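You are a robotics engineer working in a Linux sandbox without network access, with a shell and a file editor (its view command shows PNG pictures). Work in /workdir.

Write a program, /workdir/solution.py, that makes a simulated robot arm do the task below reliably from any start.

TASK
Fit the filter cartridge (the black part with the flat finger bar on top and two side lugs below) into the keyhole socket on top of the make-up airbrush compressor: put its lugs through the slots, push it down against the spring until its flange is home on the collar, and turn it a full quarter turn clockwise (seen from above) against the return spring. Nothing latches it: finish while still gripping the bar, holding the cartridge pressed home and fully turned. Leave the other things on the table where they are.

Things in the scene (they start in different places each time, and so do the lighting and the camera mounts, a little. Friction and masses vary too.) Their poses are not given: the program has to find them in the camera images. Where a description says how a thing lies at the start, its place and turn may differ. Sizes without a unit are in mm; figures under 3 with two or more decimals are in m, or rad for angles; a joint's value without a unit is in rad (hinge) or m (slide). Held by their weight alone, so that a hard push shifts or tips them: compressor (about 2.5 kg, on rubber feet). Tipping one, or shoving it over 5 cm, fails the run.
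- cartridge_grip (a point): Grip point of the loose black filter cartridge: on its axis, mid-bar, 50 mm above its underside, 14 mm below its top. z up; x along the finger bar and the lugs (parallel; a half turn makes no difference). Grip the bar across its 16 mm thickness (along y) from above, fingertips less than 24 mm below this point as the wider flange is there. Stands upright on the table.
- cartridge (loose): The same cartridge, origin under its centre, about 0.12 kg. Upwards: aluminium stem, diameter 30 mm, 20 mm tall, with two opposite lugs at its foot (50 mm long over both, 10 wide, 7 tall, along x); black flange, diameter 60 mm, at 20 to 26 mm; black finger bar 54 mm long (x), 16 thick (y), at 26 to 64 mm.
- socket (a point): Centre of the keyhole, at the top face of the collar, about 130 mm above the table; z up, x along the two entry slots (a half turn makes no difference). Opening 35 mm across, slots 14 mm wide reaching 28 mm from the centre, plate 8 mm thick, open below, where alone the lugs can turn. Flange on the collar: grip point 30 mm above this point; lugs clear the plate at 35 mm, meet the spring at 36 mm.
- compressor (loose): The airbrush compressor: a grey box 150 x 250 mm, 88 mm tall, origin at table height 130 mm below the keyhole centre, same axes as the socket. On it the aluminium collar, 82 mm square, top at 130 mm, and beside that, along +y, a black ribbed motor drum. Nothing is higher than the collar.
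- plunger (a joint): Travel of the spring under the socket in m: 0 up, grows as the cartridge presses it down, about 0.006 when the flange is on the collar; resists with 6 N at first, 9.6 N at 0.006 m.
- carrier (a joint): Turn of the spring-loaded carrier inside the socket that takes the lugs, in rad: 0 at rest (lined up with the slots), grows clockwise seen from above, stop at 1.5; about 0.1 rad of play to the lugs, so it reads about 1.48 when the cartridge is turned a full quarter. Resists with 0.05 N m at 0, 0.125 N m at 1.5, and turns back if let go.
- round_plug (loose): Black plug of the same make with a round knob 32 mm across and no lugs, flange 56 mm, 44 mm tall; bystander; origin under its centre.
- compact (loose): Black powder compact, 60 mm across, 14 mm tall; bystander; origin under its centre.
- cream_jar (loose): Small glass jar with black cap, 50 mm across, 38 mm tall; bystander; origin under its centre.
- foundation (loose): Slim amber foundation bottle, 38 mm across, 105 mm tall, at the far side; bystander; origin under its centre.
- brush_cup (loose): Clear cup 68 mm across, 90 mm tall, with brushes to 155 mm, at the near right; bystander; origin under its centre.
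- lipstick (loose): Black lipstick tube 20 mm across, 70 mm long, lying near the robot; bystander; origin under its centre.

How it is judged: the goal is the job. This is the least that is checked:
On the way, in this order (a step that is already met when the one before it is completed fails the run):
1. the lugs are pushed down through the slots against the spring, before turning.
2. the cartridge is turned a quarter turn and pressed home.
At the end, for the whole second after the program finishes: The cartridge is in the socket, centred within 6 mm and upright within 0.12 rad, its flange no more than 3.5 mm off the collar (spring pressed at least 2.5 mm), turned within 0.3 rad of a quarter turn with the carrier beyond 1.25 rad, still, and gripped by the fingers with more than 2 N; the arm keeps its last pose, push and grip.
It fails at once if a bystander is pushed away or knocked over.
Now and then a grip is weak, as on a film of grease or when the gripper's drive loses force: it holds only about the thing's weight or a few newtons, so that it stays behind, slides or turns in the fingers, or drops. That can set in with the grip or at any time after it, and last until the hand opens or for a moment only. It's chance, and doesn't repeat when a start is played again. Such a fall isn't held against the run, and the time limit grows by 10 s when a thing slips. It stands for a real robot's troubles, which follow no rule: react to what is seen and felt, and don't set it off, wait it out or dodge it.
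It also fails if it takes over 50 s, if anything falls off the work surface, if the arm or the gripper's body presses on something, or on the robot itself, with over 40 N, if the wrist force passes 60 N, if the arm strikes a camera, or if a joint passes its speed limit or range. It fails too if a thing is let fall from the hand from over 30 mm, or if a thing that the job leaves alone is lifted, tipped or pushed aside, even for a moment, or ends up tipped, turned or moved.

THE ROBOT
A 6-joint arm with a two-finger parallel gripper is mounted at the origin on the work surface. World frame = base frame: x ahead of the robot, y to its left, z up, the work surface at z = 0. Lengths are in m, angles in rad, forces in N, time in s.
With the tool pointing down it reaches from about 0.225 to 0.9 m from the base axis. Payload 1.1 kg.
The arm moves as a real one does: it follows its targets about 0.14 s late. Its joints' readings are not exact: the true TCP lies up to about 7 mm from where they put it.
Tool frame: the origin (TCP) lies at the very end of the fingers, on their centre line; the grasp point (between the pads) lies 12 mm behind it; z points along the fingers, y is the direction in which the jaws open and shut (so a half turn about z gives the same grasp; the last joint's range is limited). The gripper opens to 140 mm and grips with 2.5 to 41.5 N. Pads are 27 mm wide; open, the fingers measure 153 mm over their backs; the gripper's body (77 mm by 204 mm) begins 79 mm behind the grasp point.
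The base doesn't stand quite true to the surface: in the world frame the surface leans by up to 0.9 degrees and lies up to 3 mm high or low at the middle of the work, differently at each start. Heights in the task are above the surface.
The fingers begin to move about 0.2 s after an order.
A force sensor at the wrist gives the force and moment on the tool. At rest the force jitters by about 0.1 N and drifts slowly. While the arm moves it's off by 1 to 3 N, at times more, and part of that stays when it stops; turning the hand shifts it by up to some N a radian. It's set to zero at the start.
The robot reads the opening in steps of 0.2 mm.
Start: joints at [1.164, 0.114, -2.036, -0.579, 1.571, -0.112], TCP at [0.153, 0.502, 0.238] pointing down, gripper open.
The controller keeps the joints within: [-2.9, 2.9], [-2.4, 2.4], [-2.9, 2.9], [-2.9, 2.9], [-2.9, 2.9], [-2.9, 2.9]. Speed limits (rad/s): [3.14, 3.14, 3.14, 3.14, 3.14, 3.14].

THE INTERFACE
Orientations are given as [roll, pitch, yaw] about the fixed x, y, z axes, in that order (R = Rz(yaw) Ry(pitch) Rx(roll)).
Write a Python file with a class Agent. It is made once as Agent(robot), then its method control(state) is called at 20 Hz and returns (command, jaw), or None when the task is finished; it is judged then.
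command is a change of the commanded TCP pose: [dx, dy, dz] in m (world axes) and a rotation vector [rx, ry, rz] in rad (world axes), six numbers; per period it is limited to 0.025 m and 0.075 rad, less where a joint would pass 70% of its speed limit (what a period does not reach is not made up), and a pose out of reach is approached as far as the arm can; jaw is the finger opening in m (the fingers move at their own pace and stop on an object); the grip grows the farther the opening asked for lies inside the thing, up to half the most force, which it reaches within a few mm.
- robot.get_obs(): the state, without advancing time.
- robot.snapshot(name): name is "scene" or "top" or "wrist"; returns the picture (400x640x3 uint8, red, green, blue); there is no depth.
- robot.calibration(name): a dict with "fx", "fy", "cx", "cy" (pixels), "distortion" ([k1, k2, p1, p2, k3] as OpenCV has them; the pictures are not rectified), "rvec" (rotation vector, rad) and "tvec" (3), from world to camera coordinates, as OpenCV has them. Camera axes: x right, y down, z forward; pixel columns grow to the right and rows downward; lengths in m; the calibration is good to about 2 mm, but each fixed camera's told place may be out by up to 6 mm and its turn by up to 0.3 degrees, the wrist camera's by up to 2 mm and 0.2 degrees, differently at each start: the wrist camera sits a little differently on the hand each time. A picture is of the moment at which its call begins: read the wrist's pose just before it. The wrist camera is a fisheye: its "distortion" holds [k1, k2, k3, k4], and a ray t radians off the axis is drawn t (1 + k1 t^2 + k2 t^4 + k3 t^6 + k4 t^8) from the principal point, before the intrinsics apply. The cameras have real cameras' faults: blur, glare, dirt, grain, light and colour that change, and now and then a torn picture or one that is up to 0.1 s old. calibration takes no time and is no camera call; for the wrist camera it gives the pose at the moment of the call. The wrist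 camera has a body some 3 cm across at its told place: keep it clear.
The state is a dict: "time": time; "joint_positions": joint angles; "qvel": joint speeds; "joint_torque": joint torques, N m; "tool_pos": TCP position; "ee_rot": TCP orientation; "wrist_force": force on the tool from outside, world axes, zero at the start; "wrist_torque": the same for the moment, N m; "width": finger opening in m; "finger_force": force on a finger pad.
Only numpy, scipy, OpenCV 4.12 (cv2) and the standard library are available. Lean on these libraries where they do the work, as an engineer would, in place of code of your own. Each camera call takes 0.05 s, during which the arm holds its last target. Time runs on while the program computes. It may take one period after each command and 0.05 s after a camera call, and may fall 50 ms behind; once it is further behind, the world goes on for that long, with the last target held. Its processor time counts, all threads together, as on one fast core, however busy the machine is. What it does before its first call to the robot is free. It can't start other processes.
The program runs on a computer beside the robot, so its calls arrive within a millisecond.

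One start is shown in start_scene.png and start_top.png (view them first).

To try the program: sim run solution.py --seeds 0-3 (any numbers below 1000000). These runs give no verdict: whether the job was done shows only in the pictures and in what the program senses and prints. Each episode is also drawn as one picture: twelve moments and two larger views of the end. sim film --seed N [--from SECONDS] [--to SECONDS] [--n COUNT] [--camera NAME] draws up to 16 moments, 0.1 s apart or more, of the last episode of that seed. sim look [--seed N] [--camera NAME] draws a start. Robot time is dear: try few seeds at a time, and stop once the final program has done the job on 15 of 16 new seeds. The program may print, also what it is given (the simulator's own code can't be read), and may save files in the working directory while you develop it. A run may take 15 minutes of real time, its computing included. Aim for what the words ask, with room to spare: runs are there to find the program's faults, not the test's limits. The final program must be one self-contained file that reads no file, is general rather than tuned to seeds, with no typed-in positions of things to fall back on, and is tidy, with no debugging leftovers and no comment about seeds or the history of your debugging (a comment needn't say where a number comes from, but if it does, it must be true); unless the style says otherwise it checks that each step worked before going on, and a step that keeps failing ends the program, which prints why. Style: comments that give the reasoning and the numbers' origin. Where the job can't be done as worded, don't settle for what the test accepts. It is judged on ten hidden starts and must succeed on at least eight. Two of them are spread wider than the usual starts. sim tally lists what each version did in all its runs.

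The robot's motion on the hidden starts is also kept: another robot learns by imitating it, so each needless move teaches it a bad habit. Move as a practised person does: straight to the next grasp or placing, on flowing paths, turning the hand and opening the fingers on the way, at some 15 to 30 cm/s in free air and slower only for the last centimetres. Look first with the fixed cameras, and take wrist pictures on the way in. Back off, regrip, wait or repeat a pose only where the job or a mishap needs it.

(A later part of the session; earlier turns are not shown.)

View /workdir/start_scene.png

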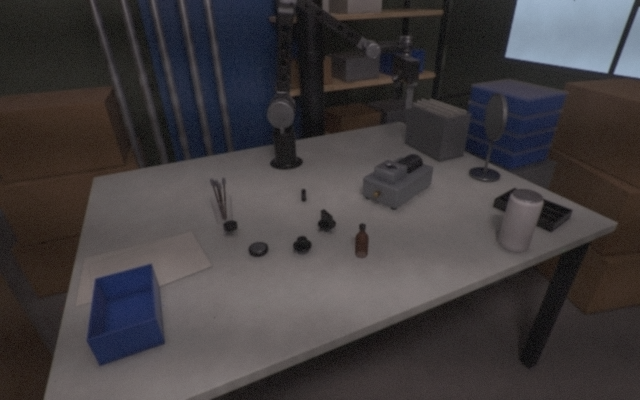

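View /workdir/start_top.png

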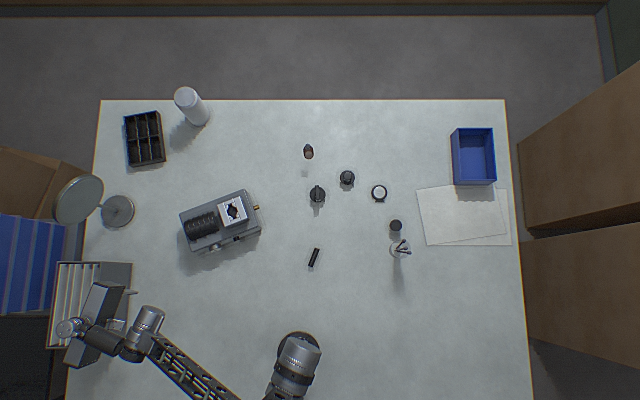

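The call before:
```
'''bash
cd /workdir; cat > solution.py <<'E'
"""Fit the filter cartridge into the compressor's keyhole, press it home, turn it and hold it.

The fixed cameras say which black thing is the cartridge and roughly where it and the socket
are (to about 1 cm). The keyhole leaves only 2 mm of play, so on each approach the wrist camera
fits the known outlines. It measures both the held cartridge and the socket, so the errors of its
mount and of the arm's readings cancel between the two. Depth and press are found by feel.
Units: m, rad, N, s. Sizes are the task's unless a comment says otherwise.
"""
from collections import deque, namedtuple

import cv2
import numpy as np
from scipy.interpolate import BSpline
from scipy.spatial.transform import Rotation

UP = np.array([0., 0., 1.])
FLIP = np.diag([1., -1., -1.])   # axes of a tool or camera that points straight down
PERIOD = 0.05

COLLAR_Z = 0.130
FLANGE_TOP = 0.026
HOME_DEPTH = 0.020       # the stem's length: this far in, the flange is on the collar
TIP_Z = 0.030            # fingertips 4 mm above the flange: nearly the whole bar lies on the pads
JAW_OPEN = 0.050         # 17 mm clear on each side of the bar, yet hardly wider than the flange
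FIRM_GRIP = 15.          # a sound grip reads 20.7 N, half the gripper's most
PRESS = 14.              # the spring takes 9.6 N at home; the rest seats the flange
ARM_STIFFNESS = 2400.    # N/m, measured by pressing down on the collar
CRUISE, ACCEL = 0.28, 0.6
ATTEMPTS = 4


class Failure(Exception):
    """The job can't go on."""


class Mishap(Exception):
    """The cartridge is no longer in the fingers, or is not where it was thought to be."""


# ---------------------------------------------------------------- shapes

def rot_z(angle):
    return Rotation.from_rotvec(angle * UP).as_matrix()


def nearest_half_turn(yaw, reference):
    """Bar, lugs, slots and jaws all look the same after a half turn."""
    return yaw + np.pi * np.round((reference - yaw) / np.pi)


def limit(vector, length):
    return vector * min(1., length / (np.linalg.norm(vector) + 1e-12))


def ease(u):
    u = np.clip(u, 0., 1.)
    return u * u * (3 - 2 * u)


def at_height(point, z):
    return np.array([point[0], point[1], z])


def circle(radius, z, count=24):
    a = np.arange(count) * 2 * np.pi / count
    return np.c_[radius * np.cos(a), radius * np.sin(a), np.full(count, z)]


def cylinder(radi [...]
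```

```text
seed 0: ran (38.04 s, 0.09 s of it while the program computed)
  peaks : {'wrist_N': 43.06, 'joint_speed': 0.54}
    The cartridge isn't firmly held: gripping it afresh in the socket.
    The cartridge isn't firmly held: gripping it afresh in the socket.
    The cartridge isn't firmly held: gripping it afresh in the socket.
    The cartridge isn't firmly held: gripping it afresh in the socket.
    Giving up: the cartridge can't be held turned and pressed home.
seed 1: ran (36.39 s, 0.09 s of it while the program computed)
  peaks : {'wrist_N': 32.62, 'joint_speed': 0.42}
    The cartridge isn't firmly held: gripping it afresh in the socket.
    The cartridge isn't firmly held: gripping it afresh in the socket.
    The cartridge isn't firmly held: gripping it afresh in the socket.
    The cartridge isn't firmly held: gripping it afresh in the socket.
seed 2: ran (38.18 s, 0.08 s of it while the program computed)
  peaks : {'wrist_N': 36.2, 'joint_speed': 0.42}
    The cartridge isn't firmly held: gripping it afresh in the socket.
    The cartridge isn't firmly held: gripping it afresh in the socket.
    The cartridge isn't firmly held: gripping it afresh in the socket.
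    The cartridge isn't firmly held: gripping it afresh in the socket.
    Giving up: the cartridge can't be held turned and pressed home.
seed 0 drawn, picture: /workdir/pics/film_26_0.png
seed 1 drawn, picture: /workdir/pics/film_26_1.png
seed 2 drawn, picture: /workdir/pics/film_26_2.png
3 run
0.00  [152.2 501.6 237.4] v0 yaw 1.276 err [0. 0. 0.] tilt [-1. -3.] F[0. 0. 0.] Tz 0.004 w139.6 g0.0
0.39 reach/travel [152.2 501.7 237.4] v1 yaw 1.276 err [ 2.1 -4.  -0.2] tilt [-1. -2.] F[-0.2 -0.2 -0. ] Tz -0.001 w139.6 g0.0
0.49 reach/travel [152.7 501.2 237.6] v15 yaw 1.277 err [  6.5 -12.8  -0.9] tilt [0. 0.] F[-0.4  0.6  0.3] Tz -0.006 w139.6 g0.0
0.59 reach/travel [155.3 496.1 237.4] v72 yaw 1.277 err [ 11.7 -22.3  -1.4] tilt [1. 1.] F[-0.3  1.  -0. ] Tz -0.013 w134.8 g0.0
0.69 reach/travel [161.  485.8 237.1] v133 yaw 1.273 err [ 16.6 -31.8  -2.2] tilt [1. 2.] F[-0.2  1.1 -1.1] Tz -0.010 w116.0 g0.0
0.79 reach/travel [169.5 470.2 236.6] v193 yaw 1.263 err [ 21.  -40.5  -2.9] tilt [1. 3.] F[-0.5  0.8 -0.1] Tz 0.005 w94.4 g0.0
0.89 reach/travel [180.6 449.7 235.8] v247 yaw 1.243 err [ 23.  -44.6  -3.3] tilt [1. 3.] F[-0.4 -0.1 -0. ] Tz -0.006 w72.7 g0.0
0.99 reach/travel [193.3 426.  234.8] v274 yaw 1.209 err [ 23.4 -45.6  -3.5] tilt [2. 3.] F[ 0.1 -0.5  0.3] Tz -0.012 w54.3 g0.0
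1.09 reach/travel [206.4 401.4 233.7] v279 yaw 1.165 err [ 23.5 -45.8  -3.6] tilt [2. 3.] F[-1.9  1.   0.3] Tz -0.003 w50.5 g0.0
1.19 reach/travel [219.6 376.8 232.5] v280 yaw 1.111 err [ 23.5 -45.8  -3.7] tilt [2. 3.] F[-0.8  0.  -1.1] Tz 0.010 w50.1 g0.0
1.29 reach/travel [232.7 352.1 231.3] v279 yaw 1.049 err [ 23.4 -45.8  -3.7] tilt [3. 3.] F[-0.3 -0.3  1.7] Tz 0.005 w50.1 g0.0
1.39 reach/travel [246.1 327.7 230.3] v279 yaw 0.979 err [ 23.3 -46.1  -3.9] tilt [4. 4.] F[ 1.3  1.  -0.6] Tz 0.014 w50.1 g0.0
1.49 reach/travel [259.3 303.1 229.1] v280 yaw 0.903 err [ 23.2 -46.2  -4.1] tilt [5. 4.] F[-0.5  0.8  0.4] Tz 0.014 w50.1 g0.0
1.59 reach/travel [272.4 278.4 227.9] v280 yaw 0.822 err [ 23.2 -46.2  -4. ] tilt [5. 4.] F[-1.8  2.4 -1.3] Tz 0.003 w50.1 g0.0
1.69 reach/travel [285.5 253.7 226.6] v280 yaw 0.737 err [ 23.3 -46.2  -4. ] tilt [5. 4.] F[-1.  -0.6 -0.5] Tz 0.015 w50.1 g0.0
1.79 reach/travel [298.6 229.  225.4] v280 yaw 0.649 err [ 23.3 -46.2  -4. ] tilt [6. 3.] F[-2.2  1.4  1. ] Tz 0.006 w50.1 g0.0
1.89 reach/travel [311.4 204.2 223.9] v279 yaw 0.560 err [ 23.7 -46.1  -3.8] tilt [5. 2.] F[-1.   0.   1.8] Tz 0.011 w50.1 g0.0
1.99 reach/travel [324.3 179.5 222.5] v279 yaw 0.470 err [ 23.9 -46.1  -3.7] tilt [4. 2.] F[-0.7  0.4 -0.6] Tz 0.007 w50.1 g0.0
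2.09 reach/travel [337.4 154.9 221.8] v279 yaw 0.382 err [ 23.9 -46.2  -4.2] tilt [6. 2.] F[ 0.7  0.3 -0.2] Tz 0.017 w50.1 g0.0
2.19 reach/travel [349.6 130.1 219.8] v277 yaw 0.295 err [ 24.8 -46.   -3.4] tilt [4. 1.] F[ 1.1  2.4 -1.1] Tz 0.006 w50.1 g0.0
2.29 reach/travel [362.5 105.5 218.4] v279 yaw 0.212 err [ 25.1 -46.1  -3.2] tilt [3. 1.] F[1.4 0.7 1.4] Tz -0.004 w50.1 g0.0
2.39 reach/travel [375.6  80.9 217.2] v279 yaw 0.133 err [ 25.1 -46.2  -3.3] tilt [3. 0.] F[0.1 0.8 1.4] Tz 0.009 w50.1 g0.0
2.49 reach/travel [388.7  56.3 216. ] v279 yaw 0.061 err [ 25.2 -46.3  -3.3] tilt [3. 0.] F[ 0.2  1.  -0.1] Tz -0.008 w50.1 g0.0
2.59 reach/travel [401.8  31.7 214.8] v279 yaw -0.005 err [ 25.3 -46.4  -3.4] tilt [ 3. -0.] F[-0.3  1.6  0.1] Tz 0.007 w50.1 g0.0
2.69 reach/travel [414.9   7.1 213.6] v279 yaw -0.064 err [ 25.3 -46.5  -3.4] tilt [ 3. -0.] F[-0.7 -0.8  1. ] Tz -0.009 w50.1 g0.0
2.79 reach/travel [428.  -17.6 212.4] v279 yaw -0.113 err [ 25.4 -46.5  -3.4] tilt [ 3. -0.] F[-1.  -0.   2.2] Tz -0.002 w50.1 g0.0
2.89 reach/travel [441.1 -42.2 211.2] v279 yaw -0.151 err [ 25.4 -46.6  -3.5] tilt [ 3. -1.] F[-1.2  1.   0.4] Tz -0.001 w50.1 g0.0
2.99 reach/travel [454.2 -66.8 210. ] v279 yaw -0.177 err [ 25.4 -46.6  -3.5] tilt [ 2. -0.] F[-2.1 -0.1 -0.4] Tz 0.004 w50.1 g0.0
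3.09 reach/travel [467.3 -91.5 208.8] v280 yaw -0.191 err [ 25.5 -46.7  -3.5] tilt [ 2. -0.] F[-1.   0.2 -1.8] Tz 0.008 w50.1 g0.0
3.19 reach/travel [ 480.6 -116.2  207.6] v282 yaw -0.196 err [ 31.8 -58.9  -6.3] tilt [ 3. -1.] F[ 0.3 -0.1 -1.7] Tz 0.009 w50.1 g0.0
      #4 see_standing None
3.34 reach/travel [ 498.  -148.7  205.8] v213 yaw -0.197 err [ 34.2 -65.4 -18. ] tilt [ 4. -1.] F[-2.7  1.2 -1. ] Tz -0.005 w50.1 g0.0
      #5 see_standing (array([ 554.36, -264.72,   -5.85]), -0.327)
3.49 reach/travel [ 516.7 -183.9  200.1] v245 yaw -0.210 err [ 28.2 -58.3 -34.6] tilt [ 4. -1.] F[-1.7  0.6 -0.8] Tz 0.002 w50.1 g0.0
      #6 see_standing (array([ 550.11, -255.76,   -3.2 ]), -0.262)
3.64 reach/travel [ 535.4 -221.9  183.4] v277 yaw -0.264 err [ 14.3 -31.5 -43.9] tilt [ 4. -1.] F[ 0.6 -0.1 -1.7] Tz -0.007 w50.1 g0.0
      #7 see_standing (array([ 550.16, -254.8 ,   -2.34]), -0.262)
3.79 reach/travel [ 545.  -245.2  158.8] v191 yaw -0.270 err [  5.1  -9.6 -52.7] tilt [ 2. -0.] F[0.5 0.2 0.7] Tz 0.001 w50.1 g0.0
      #8 see_standing (array([ 549.73, -254.12,   -1.95]), -0.262)
3.94 reach/travel [ 549.6 -253.9  132. ] v176 yaw -0.267 err [  0.3  -0.7 -53.8] tilt [ 5. -2.] F[-2.1 -0.7 -1.8] Tz -0.009 w50.1 g0.0
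      #9 see_standing (array([ 549.49, -253.96,   -1.65]), -0.262)
4.09 reach/travel [ 549.5 -254.6   99.6] v193 yaw -0.264 err [  0.2   0.3 -40.7] tilt [ 2. -1.] F[-0.7  0.4 -0.2] Tz -0.009 w50.1 g0.0
      #10 see_standing (array([ 549.08, -253.93,   -1.48]), -0.262)
4.24 reach/travel [ 549.1 -254.4   74.3] v137 yaw -0.264 err [  0.4   0.3 -24.4] tilt [1. 0.] F[-0.8 -0.  -0.4] Tz -0.012 w50.1 g0.0
4.34 reach/travel [ 549.4 -254.5   61.3] v129 yaw -0.264 err [  0.    0.5 -18.7] tilt [ 2. -0.] F[-0.2 -0.3  0.5] Tz -0.010 w50.1 g0.0
4.44 reach/travel [ 549.3 -254.4   51. ] v93 yaw -0.264 err [  0.2   0.4 -14.2] tilt [1. 0.] F[-0.9 -0.2  0.3] Tz -0.011 w50.1 g0.0
4.54 reach/travel [ 549.6 -254.5   43.7] v67 yaw -0.264 err [ -0.2   0.5 -11.5] tilt [1. 0.] F[-0.2  0.1  0.5] Tz -0.007 w50.1 g0.0
4.64 reach/travel [ 549.9 -254.1   38. ] v55 yaw -0.263 err [-0.5  0.1 -9.4] tilt [ 1. -0.] F[ 0.1 -0.1  0.2] Tz 0.002 w50.1 g0.0
4.74 close [ 550.  -253.6   33.3] v44 yaw -0.262 err [-0.6 -0.4 -5. ] tilt [ 1. -0.] F[ 0.   0.1 -0. ] Tz -0.010 w50.1 g0.0
4.84 close [ 549.8 -253.2   30.3] v25 yaw -0.262 err [-0.4 -0.8 -2. ] tilt [-0.  0.] F[-0.5  0.3 -0.2] Tz 0.002 w50.1 g0.0
4.94 close [ 550.  -253.3   29.8] v4 yaw -0.262 err [-0.5 -0.7 -1.5] tilt [ 0. -0.] F[-0.4  0.4  0.8] Tz -0.007 w50.1 g0.3
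5.04 close [ 550.  -253.4   29.9] v0 yaw -0.262 err [-0.6 -0.6 -1.6] tilt [ 0. -1.] F[-0.8  0.1  0.4] Tz 0.004 w36.4 g0.1
5.14 close [ 550.  -253.4   29.9] v0 yaw -0.262 err [-0.6 -0.6 -1.6] tilt [ 0. -1.] F[-1.1 -0.1  1. ] Tz -0.090 w15.8 g12.5
5.24 approach_socket/travel [ 550.  -253.3   29.9] v1 yaw -0.261 err [-0.6 -0.7 -0.1] tilt [ 0. -1.] F[-0.8  0.2  0.7] Tz 0.000 w15.8 g20.7
      #11 see_held None
5.39 approach_socket/travel [ 549.9 -253.3   29.9] v1 yaw -0.261 err [-0.5 -0.4 14.9] tilt [ 0. -0.] F[-0.5 -0.1 -0.4] Tz -0.015 w15.8 g20.7
      #12 see_held None
5.54 approach_socket/travel [ 548.  -252.4   38.8] v84 yaw -0.261 err [ 1.3  0.8 34.4] tilt [-5.  3.] F[ 0.5 -0.  -0.3] Tz 0.003 w15.8 g20.7
      #13 see_held None
5.69 approach_socket/travel [ 547.7 -252.3   63.4] v188 yaw -0.262 err [ 1.3  7.6 50.2] tilt [-3.  2.] F[-0.9 -0.4 -1.5] Tz 0.000 w15.8 g20.7
      #14 see_held [-0.13 -2.17 28.93]
5.84 approach_socket/travel [ 547.4 -248.    99. ] v264 yaw -0.263 err [ 1.6 16.1 53.4] tilt [-3.  2.] F[-0.1  0.3 -0.1] Tz -0.004 w15.8 g20.7
      #15 see_held [-0.05 -2.15 28.74]
5.99 approach_socket/travel [ 548.  -237.8  139.1] v286 yaw -0.242 err [ 0.3 27.9 48.4] tilt [-0.  1.] F[-2.2 -1.2  0. ] Tz 0.003 w15.8 g20.7
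      #16 see_held [-0.05 -2.22 28.99]
6.14 approach_socket/travel [ 547.6 -219.2  175.6] v285 yaw -0.171 err [-0.7 40.5 39.5] tilt [0. 1.] F[0.3 1.7 0.5] Tz 0.010 w15.8 g20.7
6.24 approach_socket/travel [ 546.8 -201.6  196.1] v291 yaw -0.098 err [-0.9 47.5 32. ] tilt [-1.  1.] F[-1.2  0.9 -0.3] Tz -0.002 w15.8 g20.7
6.34 approach_socket/travel [ 546.2 -177.1  216.4] v316 yaw -0.003 err [-1.6 49.5 20.4] tilt [1. 0.] F[-2.4  0.2 -2. ] Tz -0.005 w15.8 g20.7
6.44 approach_socket/travel [ 546.1 -151.8  231.2] v287 yaw 0.093 err [-2.8 51.7 10.7] tilt [ 4. -1.] F[ 0.6  0.3 -0.7] Tz 0.012 w15.8 g20.7
6.54 approach_socket/travel [ 544.8 -125.   239.3] v280 yaw 0.187 err [-2.7 52.8  4.5] tilt [ 4. -0.] F[-0.9  0.8 -0.8] Tz 0.002 w15.8 g20.7
6.64 approach_socket/travel [543.5 -97.4 243.7] v279 yaw 0.275 err [-2.6 53.2  0.1] tilt [3. 1.] F[-1.3 -1.2 -0.9] Tz 0.006 w15.8 g20.7
6.74 approach_socket/travel [542.2 -69.5 245.4] v280 yaw 0.350 err [-2.6 53.3 -2.1] tilt [3. 1.] F[-0.5 -2.   0.4] Tz 0.011 w15.8 g20.7
6.84 approach_socket/travel [540.6 -41.5 245.3] v281 yaw 0.409 err [-2.4 53.2 -2.9] tilt [1. 2.] F[-0.7  1.1 -3.6] Tz 0.003 w15.8 g20.7
      #17 see_held [ 0.18 -2.1  28.57]
      #17 see_socket (array([536.24, 117.32, 133.3 ]), 0.442)
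6.99 approach_socket/travel [538.3  -1.6 243.9] v259 yaw 0.454 err [ 0.5 48.7 -2.6] tilt [-1.  3.] F[-0.8  0.5 -1.7] Tz 0.011 w15.8 g20.7
      #18 see_held [ 0.09 -2.05 28.78]
      #18 see_socket (array([536.43, 116.93, 133.93]), 0.445)
7.14 approach_socket/travel [537.5  33.9 243. ] v249 yaw 0.453 err [ 0.6 50.3 -6.5] tilt [-1.  3.] F[-0.7  2.1 -0.9] Tz 0.010 w15.8 g20.7
      #19 see_held [ 0.08 -2.05 28.83]
      #19 see_socket (array([536.28, 117.01, 133.68]), 0.446)
7.29 approach_socket/travel [537.1  70.  239.5] v257 yaw 0.448 err [  0.1  40.3 -13.1] tilt [-1.  3.] F[-0.4 -0.9 -1.8] Tz 0.017 w15.8 g20.7
      #20 see_held [-0.06 -2.04 28.93]
      #20 see_socket (array([536.05, 116.97, 133.85]), 0.443)
7.44 approach_socket/travel [537.  100.7 231.9] v209 yaw 0.446 err [ -0.   14.7 -21.4] tilt [1. 3.] F[-0.5  1.8 -0.1] Tz 0.011 w15.8 g20.7
      #21 see_held None
      #21 see_socket (array([535.68, 116.85, 132.52]), 0.44)
7.59 approach_socket/travel [537.1 112.7 217.9] v125 yaw 0.446 err [ -0.1   2.4 -24. ] tilt [1. 3.] F[-1.1  0.2 -2. ] Tz 0.009 w15.8 g20.7
      #22 see_held None
      #22 see_socket (array([535.38, 116.65, 132.1 ]), 0.439)
7.74 approach_socket/travel [536.4 113.9 199.9] v124 yaw 0.443 err [  0.2   1.1 -17.7] tilt [-2.  2.] F[-1.  -1.  -0.3] Tz -0.003 w15.8 g20.7
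      #23 see_held None
      #23 see_socket (array([535.28, 116.56, 131.94]), 0.438)
7.89 approach_socket/travel [536.5 114.2 186.7] v85 yaw 0.441 err [ -0.1   0.7 -13. ] tilt [-1.  2.] F[-0.5  0.1 -2.1] Tz 0.003 w15.8 g20.7
7.99 approach_socket/travel [536.8 114.6 180.4] v62 yaw 0.440 err [ -0.5   0.3 -10.7] tilt [1. 1.] F[-0.6  0.3 -0.1] Tz 0.007 w15.8 g20.7
8.09 fit/press [536.5 114.9 174.5] v56 yaw 0.440 err [-0.3 -0.1 -5.8] tilt [0. 1.] F[-0.7  0.2 -1.4] Tz -0.000 w15.8 g20.7
8.19 fit/press [536.3 115.1 170.9] v28 yaw 0.439 err [-0.  -0.3 -5.8] tilt [-0.  1.] F[-0.6  0.5 -1.8] Tz 0.011 w15.8 g20.7
8.29 fit/press [536.7 115.2 169. ] v21 yaw 0.439 err [-0.4 -0.4 -5.8] tilt [2. 1.] F[-0.9  0.3 -0.6] Tz -0.001 w15.8 g20.7
8.39 fit/press [536.5 115.2 166.4] v27 yaw 0.439 err [-0.3 -0.4 -5.8] tilt [1. 0.] F[-0.4 -0.3 -0.9] Tz -0.006 w15.8 g20.7
8.49 fit/press [536.4 115.2 164. ] v24 yaw 0.439 err [-0.1 -0.4 -5.8] tilt [1. 0.] F[-0.   0.2 -1.6] Tz -0.000 w15.8 g20.7
8.59 fit/press [536.3 115.2 161.4] v26 yaw 0.439 err [-0.1 -0.3 -5.8] tilt [0. 0.] F[-0.5  0.3 -1.5] Tz 0.009 w15.8 g20.7
8.69 fit/press [536.2 115.1 158.8] v26 yaw 0.439 err [ 0.  -0.3 -5.8] tilt [0. 0.] F[-0.5 -0.2 -1.6] Tz -0.004 w15.8 g20.7
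8.79 fit/press [536.2 115.1 156.3] v26 yaw 0.439 err [ 0.1 -0.3 -5.8] tilt [-0. -0.] F[-0.1  0.  -1.4] Tz -0.002 w15.8 g20.7
8.89 fit/press [536.2 115.1 153.7] v26 yaw 0.439 err [ 0.1 -0.3 -5.8] tilt [-0. -0.] F[-0.6 -0.6 -1.5] Tz 0.002 w15.8 g20.7
8.99 fit/press [536.2 115.1 151.1] v26 yaw 0.440 err [ 0.1 -0.3 -5.8] tilt [-0. -0.] F[-0.5 -0.1 -1.4] Tz -0.016 w15.8 g20.7
9.09 fit/press [536.2 115.1 148.5] v26 yaw 0.440 err [ 0.1 -0.3 -5.8] tilt [-0. -0.] F[-0.5 -0.2 -1.5] Tz 0.005 w15.8 g20.7
9.19 fit/press [536.2 115.1 145.9] v26 yaw 0.440 err [ 0.1 -0.3 -5.8] tilt [-0. -0.] F[-0.1 -0.1 -0.8] Tz 0.003 w15.8 g20.7
9.29 fit/press [537.7 115.1 144.8] v18 yaw 0.440 err [-1.4 -0.3 -6.2] tilt [4. 1.] F[-1.   0.7  4.5] Tz 0.011 w15.8 g20.8
9.39 fit/press [537.8 115.  142.9] v19 yaw 0.440 err [-1.5 -0.2 -6.9] tilt [5. 1.] F[-0.9  0.9  5.1] Tz 0.008 w15.8 g20.7
9.49 fit/press [537.8 115.  141.1] v18 yaw 0.440 err [-1.5 -0.2 -7.5] tilt [5. 1.] F[-1.   1.3  6.1] Tz 0.000 w15.8 g20.8
9.59 fit/press [538.2 115.  139.6] v14 yaw 0.440 err [-1.9 -0.2 -7.8] tilt [6. 1.] F[-2.8  0.2 15.4] Tz 0.030 w15.8 g21.0
9.69 fit/press [539.3 115.1 139.5] v6 yaw 0.440 err [-3.  -0.3 -7.3] tilt [10.  2.] F[-9.4 -0.5 25.5] Tz 0.045 w15.8 g24.5
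9.79 fit/turn/swivel [539.3 115.2 139.4] v0 yaw 0.440 err [-3.  -0.3 -7.3] tilt [10.  2.] F[-10.4  -0.8  27.6] Tz 0.049 w15.8 g25.0
9.89 fit/turn/swivel [539.3 115.2 139.4] v1 yaw 0.436 err [-3.  -0.3 -7.3] tilt [10.  2.] F[-8.1 -0.4 25.6] Tz 0.124 w15.8 g24.6
9.99 fit/turn/swivel [539.1 115.2 139.5] v3 yaw 0.414 err [-2.8 -0.4 -7.3] tilt [9. 2.] F[-4.4  0.9 22.3] Tz 0.080 w15.8 g23.8
10.09 fit/turn/swivel [538.7 115.  139.5] v4 yaw 0.370 err [-2.5 -0.2 -7.3] tilt [8. 1.] F[-0.8  0.1 20.5] Tz 0.088 w15.8 g23.3
10.19 fit/turn/swivel [538.4 115.  139.5] v4 yaw 0.306 err [-2.1 -0.2 -7.3] tilt [6. 1.] F[ 0.2  1.9 19.6] Tz 0.106 w15.8 g23.1
10.29 fit/turn/swivel [537.9 115.  139.5] v5 yaw 0.222 err [-1.6 -0.2 -7.3] tilt [4. 1.] F[ 1.7  1.  18.6] Tz 0.108 w15.8 g22.9
10.39 fit/turn/swivel [537.5 115.  139.5] v4 yaw 0.123 err [-1.2 -0.2 -7.3] tilt [3. 1.] F[ 0.5  2.7 17.5] Tz 0.115 w15.8 g22.8
10.49 fit/turn/swivel [537.2 115.1 139.4] v2 yaw 0.011 err [-0.9 -0.2 -7.3] tilt [2. 1.] F[ 1.8  3.1 16.2] Tz 0.105 w15.8 g22.7
10.59 fit/turn/swivel [537.  115.1 139.4] v2 yaw -0.110 err [-0.7 -0.3 -7.3] tilt [1. 1.] F[ 2.   4.5 15.9] Tz 0.129 w15.8 g22.7
< truncated lines 146-275 >
....  0.] F[ 5.2  4.8 12.3] Tz 0.131 w15.8 g20.7
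23.69 fit/turn/swivel [536.5 115.2 143.2] v1 yaw -1.124 err [-0.2 -0.4 -7.2] tilt [-1.  0.] F[ 4.5  5.1 12.5] Tz 0.077 w15.8 g20.7
23.79 fit/turn/swivel [536.5 115.2 143.2] v0 yaw -1.103 err [-0.2 -0.4 -7.2] tilt [-1.  0.] F[ 4.1  4.3 13.2] Tz 0.092 w15.8 g20.7
23.89 fit/turn/swivel [536.5 115.2 143.2] v0 yaw -1.059 err [-0.2 -0.3 -7.2] tilt [-1.  0.] F[ 3.8  4.4 12.9] Tz 0.079 w15.8 g20.7
23.99 fit/turn/swivel [536.5 115.2 143.2] v1 yaw -0.994 err [-0.2 -0.3 -7.2] tilt [-1. -0.] F[ 4.3  5.5 13.7] Tz 0.089 w15.8 g20.7
24.09 fit/turn/swivel [536.4 115.1 143.1] v1 yaw -0.911 err [-0.1 -0.3 -7.2] tilt [-1. -0.] F[ 3.2  4.1 13.7] Tz 0.068 w15.8 g20.7
24.19 fit/turn/swivel [536.3 115.1 143.1] v1 yaw -0.811 err [-0.  -0.2 -7.2] tilt [-1. -0.] F[ 2.9  2.7 15.1] Tz 0.071 w15.8 g20.7
24.29 fit/turn/swivel [536.2 115.  143.1] v1 yaw -0.700 err [ 0.  -0.2 -7.2] tilt [-0. -0.] F[ 3.8  2.7 15. ] Tz 0.066 w15.8 g20.7
24.39 fit/turn/swivel [536.2 114.9 143.1] v1 yaw -0.579 err [ 0.1 -0.1 -7.2] tilt [-0. -0.] F[ 1.6  2.1 14.4] Tz 0.053 w15.8 g20.7
24.49 fit/turn/swivel [536.2 114.8 143.1] v1 yaw -0.453 err [ 0.1  0.  -7.2] tilt [ 0. -0.] F[ 3.4  3.2 14.6] Tz 0.063 w15.8 g20.7
24.59 fit/turn/swivel [536.2 114.7 143. ] v1 yaw -0.323 err [ 0.1  0.2 -7.2] tilt [ 0. -0.] F[ 1.   2.  14.7] Tz 0.039 w15.8 g20.7
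24.69 fit/turn/swivel [536.2 114.5 143. ] v1 yaw -0.195 err [ 0.1  0.3 -7.2] tilt [1. 0.] F[ 1.6  2.4 14.6] Tz 0.025 w15.8 g20.7
24.79 fit/turn/swivel [536.2 114.5 143. ] v1 yaw -0.070 err [ 0.   0.4 -7.2] tilt [1. 0.] F[ 1.9  1.6 15.1] Tz 0.014 w15.8 g20.7
24.89 fit/turn/swivel [536.3 114.4 143. ] v1 yaw 0.048 err [ 0.   0.4 -7.2] tilt [1. 0.] F[ 0.7  0.9 15.8] Tz 0.036 w15.8 g20.7
24.99 fit/turn/swivel [536.3 114.3 143. ] v0 yaw 0.156 err [ 0.   0.5 -7.2] tilt [1. 1.] F[ 1.7  0.2 15.5] Tz 0.027 w15.8 g20.7
25.09 fit/turn/swivel [536.3 114.3 143. ] v0 yaw 0.251 err [ 0.   0.5 -7.2] tilt [1. 1.] F[ 1.4  0.4 17.4] Tz 0.003 w15.8 g20.7
25.19 fit/turn/swivel [536.3 114.4 143.1] v0 yaw 0.328 err [ 0.   0.5 -7.2] tilt [1. 1.] F[ 1.4 -0.2 16.8] Tz 0.005 w15.8 g20.7
25.29 fit/turn/swivel [536.3 114.3 143.1] v0 yaw 0.386 err [ 0.   0.5 -7.2] tilt [1. 1.] F[ 1.1 -0.3 17.3] Tz -0.059 w15.8 g20.7
25.39 fit/turn/swivel [536.3 114.3 143.1] v0 yaw 0.421 err [-0.   0.5 -7.2] tilt [1. 1.] F[ 0.3 -0.2 16.9] Tz -0.055 w15.8 g20.7
25.49 fit/turn/swivel [536.3 114.3 143.1] v0 yaw 0.434 err [-0.   0.5 -7.2] tilt [1. 1.] F[ 1.  -0.5 16.6] Tz -0.067 w15.8 g20.7
25.59 fit/turn/swivel [536.3 114.3 143.1] v0 yaw 0.438 err [-0.   0.5 -7.2] tilt [1. 1.] F[ 0.8 -0.2 16.9] Tz -0.059 w15.8 g20.7
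25.69 regrip/shift_by/travel [536.3 114.3 143.1] v0 yaw 0.439 err [-0.   0.5 -2.7] tilt [1. 1.] F[ 1.2 -0.2 16.8] Tz -0.055 w15.8 g20.7
25.79 regrip/shift_by/travel [535.3 114.3 143.2] v17 yaw 0.439 err [0.9 0.6 3.7] tilt [-3.  0.] F[ 1.8  0.4 10.4] Tz -0.014 w15.8 g20.7
25.89 fit/regrip/release [533.5 113.5 145.4] v40 yaw 0.439 err [2.8 1.3 3.7] tilt [-9. -2.] F[ 6.  -0.4  4.2] Tz 0.020 w15.8 g20.7
25.99 fit/regrip/release [532.6 113.2 149. ] v29 yaw 0.439 err [3.7 1.6 0.1] tilt [-12.  -4.] F[ 6.6 -2.1 -4. ] Tz 0.001 w15.8 g20.8
26.09 fit/regrip/release [532.3 113.6 149.8] v7 yaw 0.439 err [ 4.   1.2 -0.7] tilt [-12.  -2.] F[ 5.7  0.4 -1.5] Tz 0.013 w15.8 g20.7
26.19 regrip/shift_by/travel [530.9 113.6 148.9] v9 yaw 0.439 err [ 5.4  1.2 -0.7] tilt [-16.  -2.] F[-0.6 -0.1 -0.1] Tz 0.007 w28.5 g0.0
26.29 fit/regrip/close [531.4 113.8 149.1] v12 yaw 0.439 err [ 4.9  1.  -0.9] tilt [-13.  -2.] F[-0.2 -0.  -0.2] Tz -0.014 w33.3 g0.0
26.39 fit/regrip/close [532.4 114.1 149.5] v9 yaw 0.439 err [ 3.9  0.7 -1.3] tilt [-8. -1.] F[-0.5 -0.2 -0.1] Tz 0.001 w33.9 g0.0
26.49 fit/regrip/close [533.1 114.3 149.4] v7 yaw 0.439 err [ 3.2  0.5 -1.2] tilt [-5. -0.] F[-0.4 -0.1 -0.3] Tz -0.003 w29.3 g0.0
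26.59 fit/regrip/close [533.7 114.5 149.3] v6 yaw 0.439 err [ 2.6  0.3 -1.1] tilt [-3.  0.] F[-1.2  0.4  1.3] Tz 0.001 w15.8 g20.7
26.69 fit/press [534.2 114.6 149.3] v6 yaw 0.439 err [ 2.1  0.2 -5.8] tilt [-1.  0.] F[-1.5 -0.3  3.2] Tz 0.010 w15.8 g20.7
26.79 fit/press [535.8 114.8 147.9] v28 yaw 0.439 err [ 0.5 -0.  -6.2] tilt [3. 1.] F[-1.5 -0.1  5.2] Tz 0.011 w15.8 g20.7
26.89 fit/press [536.5 114.9 145.5] v21 yaw 0.439 err [-0.2 -0.1 -7. ] tilt [2. 1.] F[-2.1 -0.1  6.4] Tz 0.007 w15.8 g20.7
26.99 fit/press [537.6 115.  143.8] v22 yaw 0.439 err [-1.3 -0.2 -7.7] tilt [4. 1.] F[-1.3  0.3  7.6] Tz -0.001 w15.8 g20.7
27.09 fit/press [539.  115.3 143.1] v12 yaw 0.439 err [-2.7 -0.5 -7.6] tilt [8. 1.] F[-11.3  -1.1  24.3] Tz -0.020 w16.0 g20.8
27.19 fit/press [539.3 115.6 143. ] v2 yaw 0.440 err [-3.1 -0.7 -6.5] tilt [11.  2.] F[-14.7  -1.9  29.6] Tz -0.022 w16.0 g20.8
27.29 fit/turn/swivel [539.3 115.5 143. ] v0 yaw 0.440 err [-3.  -0.7 -6.5] tilt [11.  2.] F[-13.2  -1.8  27.8] Tz -0.035 w16.0 g20.8
27.39 fit/turn/swivel [539.1 115.6 143. ] v3 yaw 0.435 err [-2.8 -0.8 -6.5] tilt [10.  2.] F[-6.1  0.2 22.5] Tz 0.033 w16.0 g20.8
27.49 fit/turn/swivel [538.9 115.7 143.1] v2 yaw 0.414 err [-2.6 -0.9 -6.5] tilt [8. 2.] F[-2.5  1.2 18.6] Tz 0.056 w16.0 g20.8
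27.59 fit/turn/swivel [538.6 115.5 143.1] v4 yaw 0.370 err [-2.3 -0.7 -6.5] tilt [6. 1.] F[ 0.1  0.7 16.7] Tz 0.050 w16.0 g20.7
27.69 fit/turn/swivel [538.2 115.5 143.1] v5 yaw 0.305 err [-1.9 -0.6 -6.5] tilt [5. 1.] F[ 0.9  1.5 15.7] Tz 0.083 w15.8 g20.7
27.79 fit/turn/swivel [537.8 115.3 143.1] v4 yaw 0.222 err [-1.5 -0.5 -6.5] tilt [4. 1.] F[ 0.3  0.8 15.5] Tz 0.098 w15.8 g20.7
27.89 fit/turn/swivel [537.4 115.2 143.1] v4 yaw 0.123 err [-1.2 -0.3 -6.5] tilt [ 2. -0.] F[ 1.1  1.5 13.8] Tz 0.103 w15.8 g20.7
27.99 fit/turn/swivel [537.2 115.1 143.1] v3 yaw 0.011 err [-0.9 -0.2 -6.5] tilt [ 1. -0.] F[ 1.6  1.7 13.2] Tz 0.093 w15.8 g20.7
28.09 fit/turn/swivel [537.  115.  143.1] v2 yaw -0.109 err [-0.7 -0.1 -6.5] tilt [ 1. -1.] F[ 2.5  2.5 13. ] Tz 0.107 w15.8 g20.7
28.19 fit/turn/swivel [536.9 115.  143.1] v1 yaw -0.236 err [-0.6 -0.1 -6.5] tilt [ 0. -1.] F[ 1.7  2.5 11.9] Tz 0.102 w15.8 g20.7
28.29 fit/turn/swivel [536.8 114.9 143.1] v1 yaw -0.365 err [-0.5 -0.1 -6.5] tilt [ 0. -1.] F[ 3.2  1.9 11.5] Tz 0.109 w15.8 g20.7
28.39 fit/turn/swivel [536.8 114.9 143.1] v1 yaw -0.494 err [-0.5 -0.  -6.5] tilt [-0. -1.] F[ 3.4  2.  11.3] Tz 0.121 w15.8 g20.7
28.49 fit/turn/swivel [536.7 114.8 143.1] v1 yaw -0.619 err [-0.4  0.  -6.5] tilt [-0. -1.] F[ 5.3  2.6 11.5] Tz 0.138 w15.8 g20.7
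28.59 fit/turn/swivel [536.7 114.8 143.2] v1 yaw -0.738 err [-0.4  0.1 -6.5] tilt [-0. -1.] F[ 3.8  2.3 11.1] Tz 0.126 w15.8 g20.7
28.69 fit/turn/swivel [536.6 114.8 143.2] v1 yaw -0.846 err [-0.3  0.1 -6.5] tilt [-0. -2.] F[ 4.1  2.2 10.2] Tz 0.123 w15.8 g20.7
28.79 fit/turn/swivel [536.6 114.8 143.2] v1 yaw -0.940 err [-0.3  0.1 -6.5] tilt [-1. -2.] F[ 5.   3.  10.8] Tz 0.136 w15.8 g20.7
28.89 fit/turn/swivel [536.5 114.8 143.2] v1 yaw -1.018 err [-0.2  0.1 -6.5] tilt [-1. -2.] F[ 4.9  2.1 10.6] Tz 0.131 w15.8 g20.7
28.99 fit/turn/swivel [536.5 114.8 143.3] v0 yaw -1.076 err [-0.2  0.1 -6.5] tilt [-1. -2.] F[5.2 2.4 9.9] Tz 0.137 w15.8 g20.7
29.09 fit/turn/swivel [536.4 114.7 143.3] v0 yaw -1.111 err [-0.1  0.1 -6.5] tilt [-0. -2.] F[5.4 2.1 9.2] Tz 0.140 w15.8 g20.7
29.19 fit/turn/swivel [536.4 114.7 143.3] v1 yaw -1.125 err [-0.1  0.1 -6.5] tilt [-1. -2.] F[5.2 2.3 9.3] Tz 0.130 w15.8 g20.7
29.29 fit/turn/swivel [536.3 114.8 143.3] v1 yaw -1.128 err [ 0.   0.1 -6.5] tilt [-1. -1.] F[5.2 1.7 9.6] Tz 0.137 w15.8 g20.7
29.39 fit/turn/swivel [536.2 114.8 143.3] v1 yaw -1.129 err [ 0.1  0.1 -6.5] tilt [-1. -1.] F[ 5.6  1.8 10. ] Tz 0.126 w15.8 g20.7
29.49 fit/turn/swivel [536.2 114.8 143.3] v1 yaw -1.126 err [ 0.1  0.  -6.5] tilt [-1. -1.] F[ 4.7  1.6 10.2] Tz 0.106 w15.8 g20.7
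29.59 fit/turn/swivel [536.  114.9 143.2] v1 yaw -1.104 err [ 0.3 -0.1 -6.5] tilt [-1. -1.] F[ 5.1  1.7 10.8] Tz 0.103 w15.8 g20.7
29.69 fit/turn/swivel [536.  115.  143.2] v1 yaw -1.060 err [ 0.3 -0.1 -6.5] tilt [-1. -0.] F[ 4.4  2.1 10.9] Tz 0.089 w15.8 g20.7
29.79 fit/turn/swivel [535.9 115.  143.2] v0 yaw -0.996 err [ 0.4 -0.1 -6.5] tilt [-1. -0.] F[ 2.9  1.9 11.6] Tz 0.067 w15.8 g20.7
29.89 fit/turn/swivel [535.9 115.  143.2] v0 yaw -0.912 err [ 0.4 -0.2 -6.5] tilt [-0. -0.] F[ 3.9  1.8 12.5] Tz 0.083 w15.8 g20.7
29.99 fit/turn/swivel [535.9 115.1 143.2] v1 yaw -0.813 err [ 0.4 -0.2 -6.5] tilt [-0.  0.] F[ 3.4  1.9 12.2] Tz 0.092 w15.8 g20.7
30.09 fit/turn/swivel [535.9 115.1 143.1] v0 yaw -0.701 err [ 0.4 -0.3 -6.5] tilt [0. 0.] F[ 2.   2.2 12.7] Tz 0.068 w15.8 g20.7
30.19 fit/turn/swivel [535.8 115.1 143.1] v0 yaw -0.580 err [ 0.4 -0.3 -6.5] tilt [0. 0.] F[-0.1  1.7 13.3] Tz 0.046 w15.8 g20.7
30.29 fit/turn/swivel [535.8 115.2 143.1] v1 yaw -0.453 err [ 0.5 -0.4 -6.5] tilt [0. 1.] F[ 0.5  1.2 15.7] Tz 0.045 w15.8 g20.7
30.39 fit/turn/swivel [535.8 115.2 143.1] v0 yaw -0.324 err [ 0.5 -0.4 -6.5] tilt [0. 1.] F[-0.   1.7 14.6] Tz 0.039 w15.8 g20.7
30.49 fit/turn/swivel [535.8 115.1 143.1] v1 yaw -0.195 err [ 0.5 -0.3 -6.5] tilt [0. 1.] F[ 0.   0.7 14.4] Tz 0.025 w15.8 g20.7
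30.59 fit/turn/swivel [535.9 115.  143.1] v1 yaw -0.070 err [ 0.4 -0.2 -6.5] tilt [0. 1.] F[-0.2  0.  15.9] Tz 0.032 w15.8 g20.7
30.69 fit/turn/swivel [535.9 114.9 143.1] v1 yaw 0.048 err [ 0.4 -0.1 -6.5] tilt [0. 2.] F[-1.8  0.3 16.3] Tz 0.020 w15.8 g20.7
30.79 fit/turn/swivel [535.9 114.8 143.1] v1 yaw 0.156 err [ 0.4  0.  -6.5] tilt [0. 2.] F[-2.  -1.  17.1] Tz 0.009 w15.8 g20.7
30.89 fit/turn/swivel [535.9 114.7 143.1] v1 yaw 0.250 err [ 0.3  0.1 -6.5] tilt [0. 2.] F[-1.  -0.3 17.1] Tz 0.016 w15.8 g20.7
30.99 fit/turn/swivel [536.  114.7 143.1] v0 yaw 0.328 err [ 0.3  0.1 -6.5] tilt [0. 2.] F[ 0.4 -1.4 15.5] Tz 0.007 w15.8 g20.7
31.09 fit/turn/swivel [536.  114.6 143.1] v1 yaw 0.386 err [ 0.3  0.2 -6.5] tilt [0. 2.] F[ 1.2 -0.3 14.3] Tz -0.058 w15.8 g20.7
31.19 fit/turn/swivel [536.  114.6 143.2] v0 yaw 0.421 err [ 0.2  0.2 -6.5] tilt [0. 1.] F[ 0.9 -0.4 13.9] Tz -0.026 w15.8 g20.7
31.29 fit/turn/swivel [536.1 114.6 143.2] v0 yaw 0.434 err [ 0.2  0.2 -6.5] tilt [0. 1.] F[ 0.7 -0.3 13.8] Tz -0.032 w15.8 g20.7
31.39 fit/turn/swivel [536.1 114.6 143.2] v0 yaw 0.438 err [ 0.2  0.2 -6.5] tilt [0. 1.] F[ 0.6 -0.  13.4] Tz -0.022 w15.8 g20.7
31.49 regrip/shift_by/travel [536.1 114.6 143.2] v0 yaw 0.439 err [ 0.2  0.3 -2. ] tilt [0. 1.] F[-0.2 -0.1 13.9] Tz -0.015 w15.8 g20.7
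31.59 regrip/shift_by/travel [535.7 114.5 143.3] v8 yaw 0.439 err [0.6 0.3 4.3] tilt [-3.  1.] F[2.  0.8 9. ] Tz -0.007 w15.8 g20.7
31.69 fit/regrip/release [533.4 114.1 145.1] v35 yaw 0.439 err [2.9 0.7 4.1] tilt [-11.  -1.] F[ 0.3 -0.3  5.2] Tz -0.019 w15.8 g20.7
31.79 fit/regrip/release [533.1 114.  149.2] v38 yaw 0.439 err [ 3.2  0.8 -0. ] tilt [-11.  -1.] F[ 0.5 -0.1  4.7] Tz -0.013 w15.8 g20.7
31.89 fit/regrip/release [532.8 113.9 149.8] v1 yaw 0.439 err [ 3.5  1.  -0.6] tilt [-12.  -2.] F[ 5.1  0.8 -1.4] Tz 0.007 w15.8 g20.7
31.99 regrip/shift_by/travel [531.7 113.7 149. ] v5 yaw 0.439 err [ 4.6  1.2 -0.8] tilt [-15.  -2.] F[-0.6 -0.1  0. ] Tz 0.005 w28.5 g0.0
32.09 fit/regrip/close [532.6 113.7 149.5] v15 yaw 0.439 err [ 3.7  1.1 -1.3] tilt [-11.  -2.] F[-0.5  0.2 -0.1] Tz -0.007 w33.3 g0.0
32.19 fit/regrip/close [533.6 113.8 149.4] v8 yaw 0.439 err [ 2.7  1.  -1.3] tilt [-6. -2.] F[-0.4 -0.2  0.2] Tz 0.010 w33.9 g0.0
32.29 fit/regrip/close [534.3 113.9 149.2] v8 yaw 0.439 err [ 2.   0.9 -1. ] tilt [-4. -1.] F[-0.3 -0.2  0.3] Tz -0.021 w29.3 g0.0
32.39 fit/regrip/close [534.8 114.1 149.1] v6 yaw 0.439 err [ 1.5  0.7 -0.9] tilt [-2. -1.] F[-0.3 -0.3  1.1] Tz 0.003 w15.8 g20.7
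32.49 fit/press [535.2 114.1 149. ] v4 yaw 0.439 err [ 1.1  0.7 -5.8] tilt [-1. -0.] F[-1.2  0.1  2.4] Tz -0.007 w15.8 g20.7
32.59 fit/press [536.9 114.4 147.9] v27 yaw 0.439 err [-0.6  0.4 -5.8] tilt [4. 0.] F[-1.  -0.3  4.3] Tz -0.001 w15.8 g20.7
32.69 fit/press [537.5 114.6 145.7] v19 yaw 0.439 err [-1.2  0.2 -6.2] tilt [3. 0.] F[-1.5 -0.7  5.8] Tz -0.007 w15.8 g20.7
32.79 fit/press [537.9 114.8 144.2] v16 yaw 0.439 err [-1.6  0.  -6.9] tilt [4. 0.] F[-1.8 -0.4  7.3] Tz 0.009 w15.8 g20.7
32.89 fit/press [538.7 115.  143.1] v17 yaw 0.439 err [-2.4 -0.2 -7.4] tilt [7. 1.] F[-2.4 -0.2 14.7] Tz 0.016 w15.8 g20.7
32.99 fit/turn/swivel [540.1 115.4 142.9] v13 yaw 0.439 err [-3.8 -0.6 -7.3] tilt [11.  2.] F[-3.5 -0.3 18.8] Tz 0.021 w16.0 g20.8
33.09 fit/turn/swivel [540.3 115.5 142.9] v0 yaw 0.438 err [-4.  -0.6 -7.3] tilt [12.  2.] F[-4.3 -1.5 20.4] Tz 0.054 w16.0 g20.8
33.19 fit/turn/swivel [540.3 115.5 142.9] v1 yaw 0.426 err [-4.  -0.7 -7.3] tilt [12.  2.] F[-2.3 -0.6 20.1] Tz 0.060 w16.0 g20.8
33.29 fit/turn/swivel [540.1 115.4 142.9] v3 yaw 0.394 err [-3.8 -0.6 -7.3] tilt [11.  2.] F[ 0.3 -1.  20.1] Tz 0.064 w16.0 g20.8
33.39 fit/turn/swivel [539.6 115.5 142.9] v6 yaw 0.339 err [-3.3 -0.6 -7.3] tilt [8. 2.] F[ 0.4  0.5 17.4] Tz 0.081 w16.0 g20.8
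33.49 fit/turn/swivel [539.  115.6 142.9] v7 yaw 0.265 err [-2.7 -0.8 -7.3] tilt [6. 1.] F[ 0.4  1.3 18.4] Tz 0.093 w15.8 g20.7
33.59 fit/turn/swivel [538.5 115.4 142.9] v6 yaw 0.173 err [-2.2 -0.6 -7.3] tilt [4. 0.] F[ 0.8  0.7 16.8] Tz 0.096 w15.8 g20.7
33.69 fit/turn/swivel [538.  115.2 142.9] v5 yaw 0.068 err [-1.7 -0.3 -7.3] tilt [ 3. -0.] F[ 1.7  1.4 17. ] Tz 0.102 w15.8 g20.7
33.79 fit/turn/swivel [537.6 115.  142.9] v4 yaw -0.049 err [-1.3 -0.2 -7.3] tilt [ 2. -1.] F[ 1.9 -0.4 15.1] Tz 0.103 w15.8 g20.7
33.89 fit/turn/swivel [537.2 114.9 142.9] v4 yaw -0.173 err [-0.9 -0.1 -7.3] tilt [ 1. -1.] F[ 1.5 -0.6 15.3] Tz 0.118 w15.8 g20.7
33.99 fit/turn/swivel [536.9 114.9 142.9] v3 yaw -0.301 err [-0.7 -0.  -7.3] tilt [ 0. -1.] F[ 2.3 -0.9 15.7] Tz 0.108 w15.8 g20.7
34.09 fit/turn/swivel [536.7 114.9 142.9] v2 yaw -0.431 err [-0.4 -0.  -7.3] tilt [-0. -1.] F[ 0.9  0.7 14.5] Tz 0.117 w15.8 g20.7
34.19 fit/turn/swivel [536.6 114.9 142.9] v1 yaw -0.558 err [-0.3 -0.  -7.3] tilt [-0. -1.] F[ 1.6  0.5 13.5] Tz 0.143 w15.8 g20.7
34.29 fit/turn/swivel [536.6 114.9 142.9] v0 yaw -0.680 err [-0.3  0.  -7.3] tilt [-0. -2.] F[ 2.2  0.8 14.1] Tz 0.137 w15.8 g20.7
34.39 fit/turn/swivel [536.5 114.9 142.9] v0 yaw -0.794 err [-0.2  0.  -7.3] tilt [-0. -1.] F[ 2.5  1.3 13.2] Tz 0.123 w15.8 g20.7
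34.49 fit/turn/swivel [536.5 114.9 143. ] v0 yaw -0.895 err [-0.2  0.  -7.3] tilt [-1. -1.] F[ 3.1  2.2 13.9] Tz 0.144 w15.8 g20.7
34.59 fit/turn/swivel [536.5 114.9 143. ] v0 yaw -0.982 err [-0.2  0.  -7.3] tilt [-1. -1.] F[ 3.3  1.  13.6] Tz 0.148 w15.8 g20.7
34.69 fit/turn/swivel [536.4 114.9 143. ] v0 yaw -1.050 err [-0.1 -0.  -7.3] tilt [-1. -1.] F[ 3.4  0.9 13.9] Tz 0.141 w15.8 g20.7
34.79 fit/turn/swivel [536.4 114.9 143. ] v0 yaw -1.097 err [-0.1 -0.  -7.3] tilt [-1. -1.] F[ 3.3  0.8 13.7] Tz 0.145 w15.8 g20.7
34.89 fit/turn/swivel [536.4 114.9 143. ] v0 yaw -1.120 err [-0.1 -0.  -7.3] tilt [-1. -1.] F[ 3.9  0.3 13.3] Tz 0.158 w15.8 g20.7
34.99 fit/turn/swivel [536.4 114.9 143. ] v0 yaw -1.127 err [-0.1 -0.  -7.3] tilt [-1. -1.] F[ 4.1  0.3 13.6] Tz 0.148 w15.8 g20.7
35.09  [536.4 114.9 143. ] v0 yaw -1.129 err [-0.1 -0.  -7.3] tilt [-1. -1.] F[ 4.3  0.4 13.3] Tz 0.152 w15.8 g20.7
```

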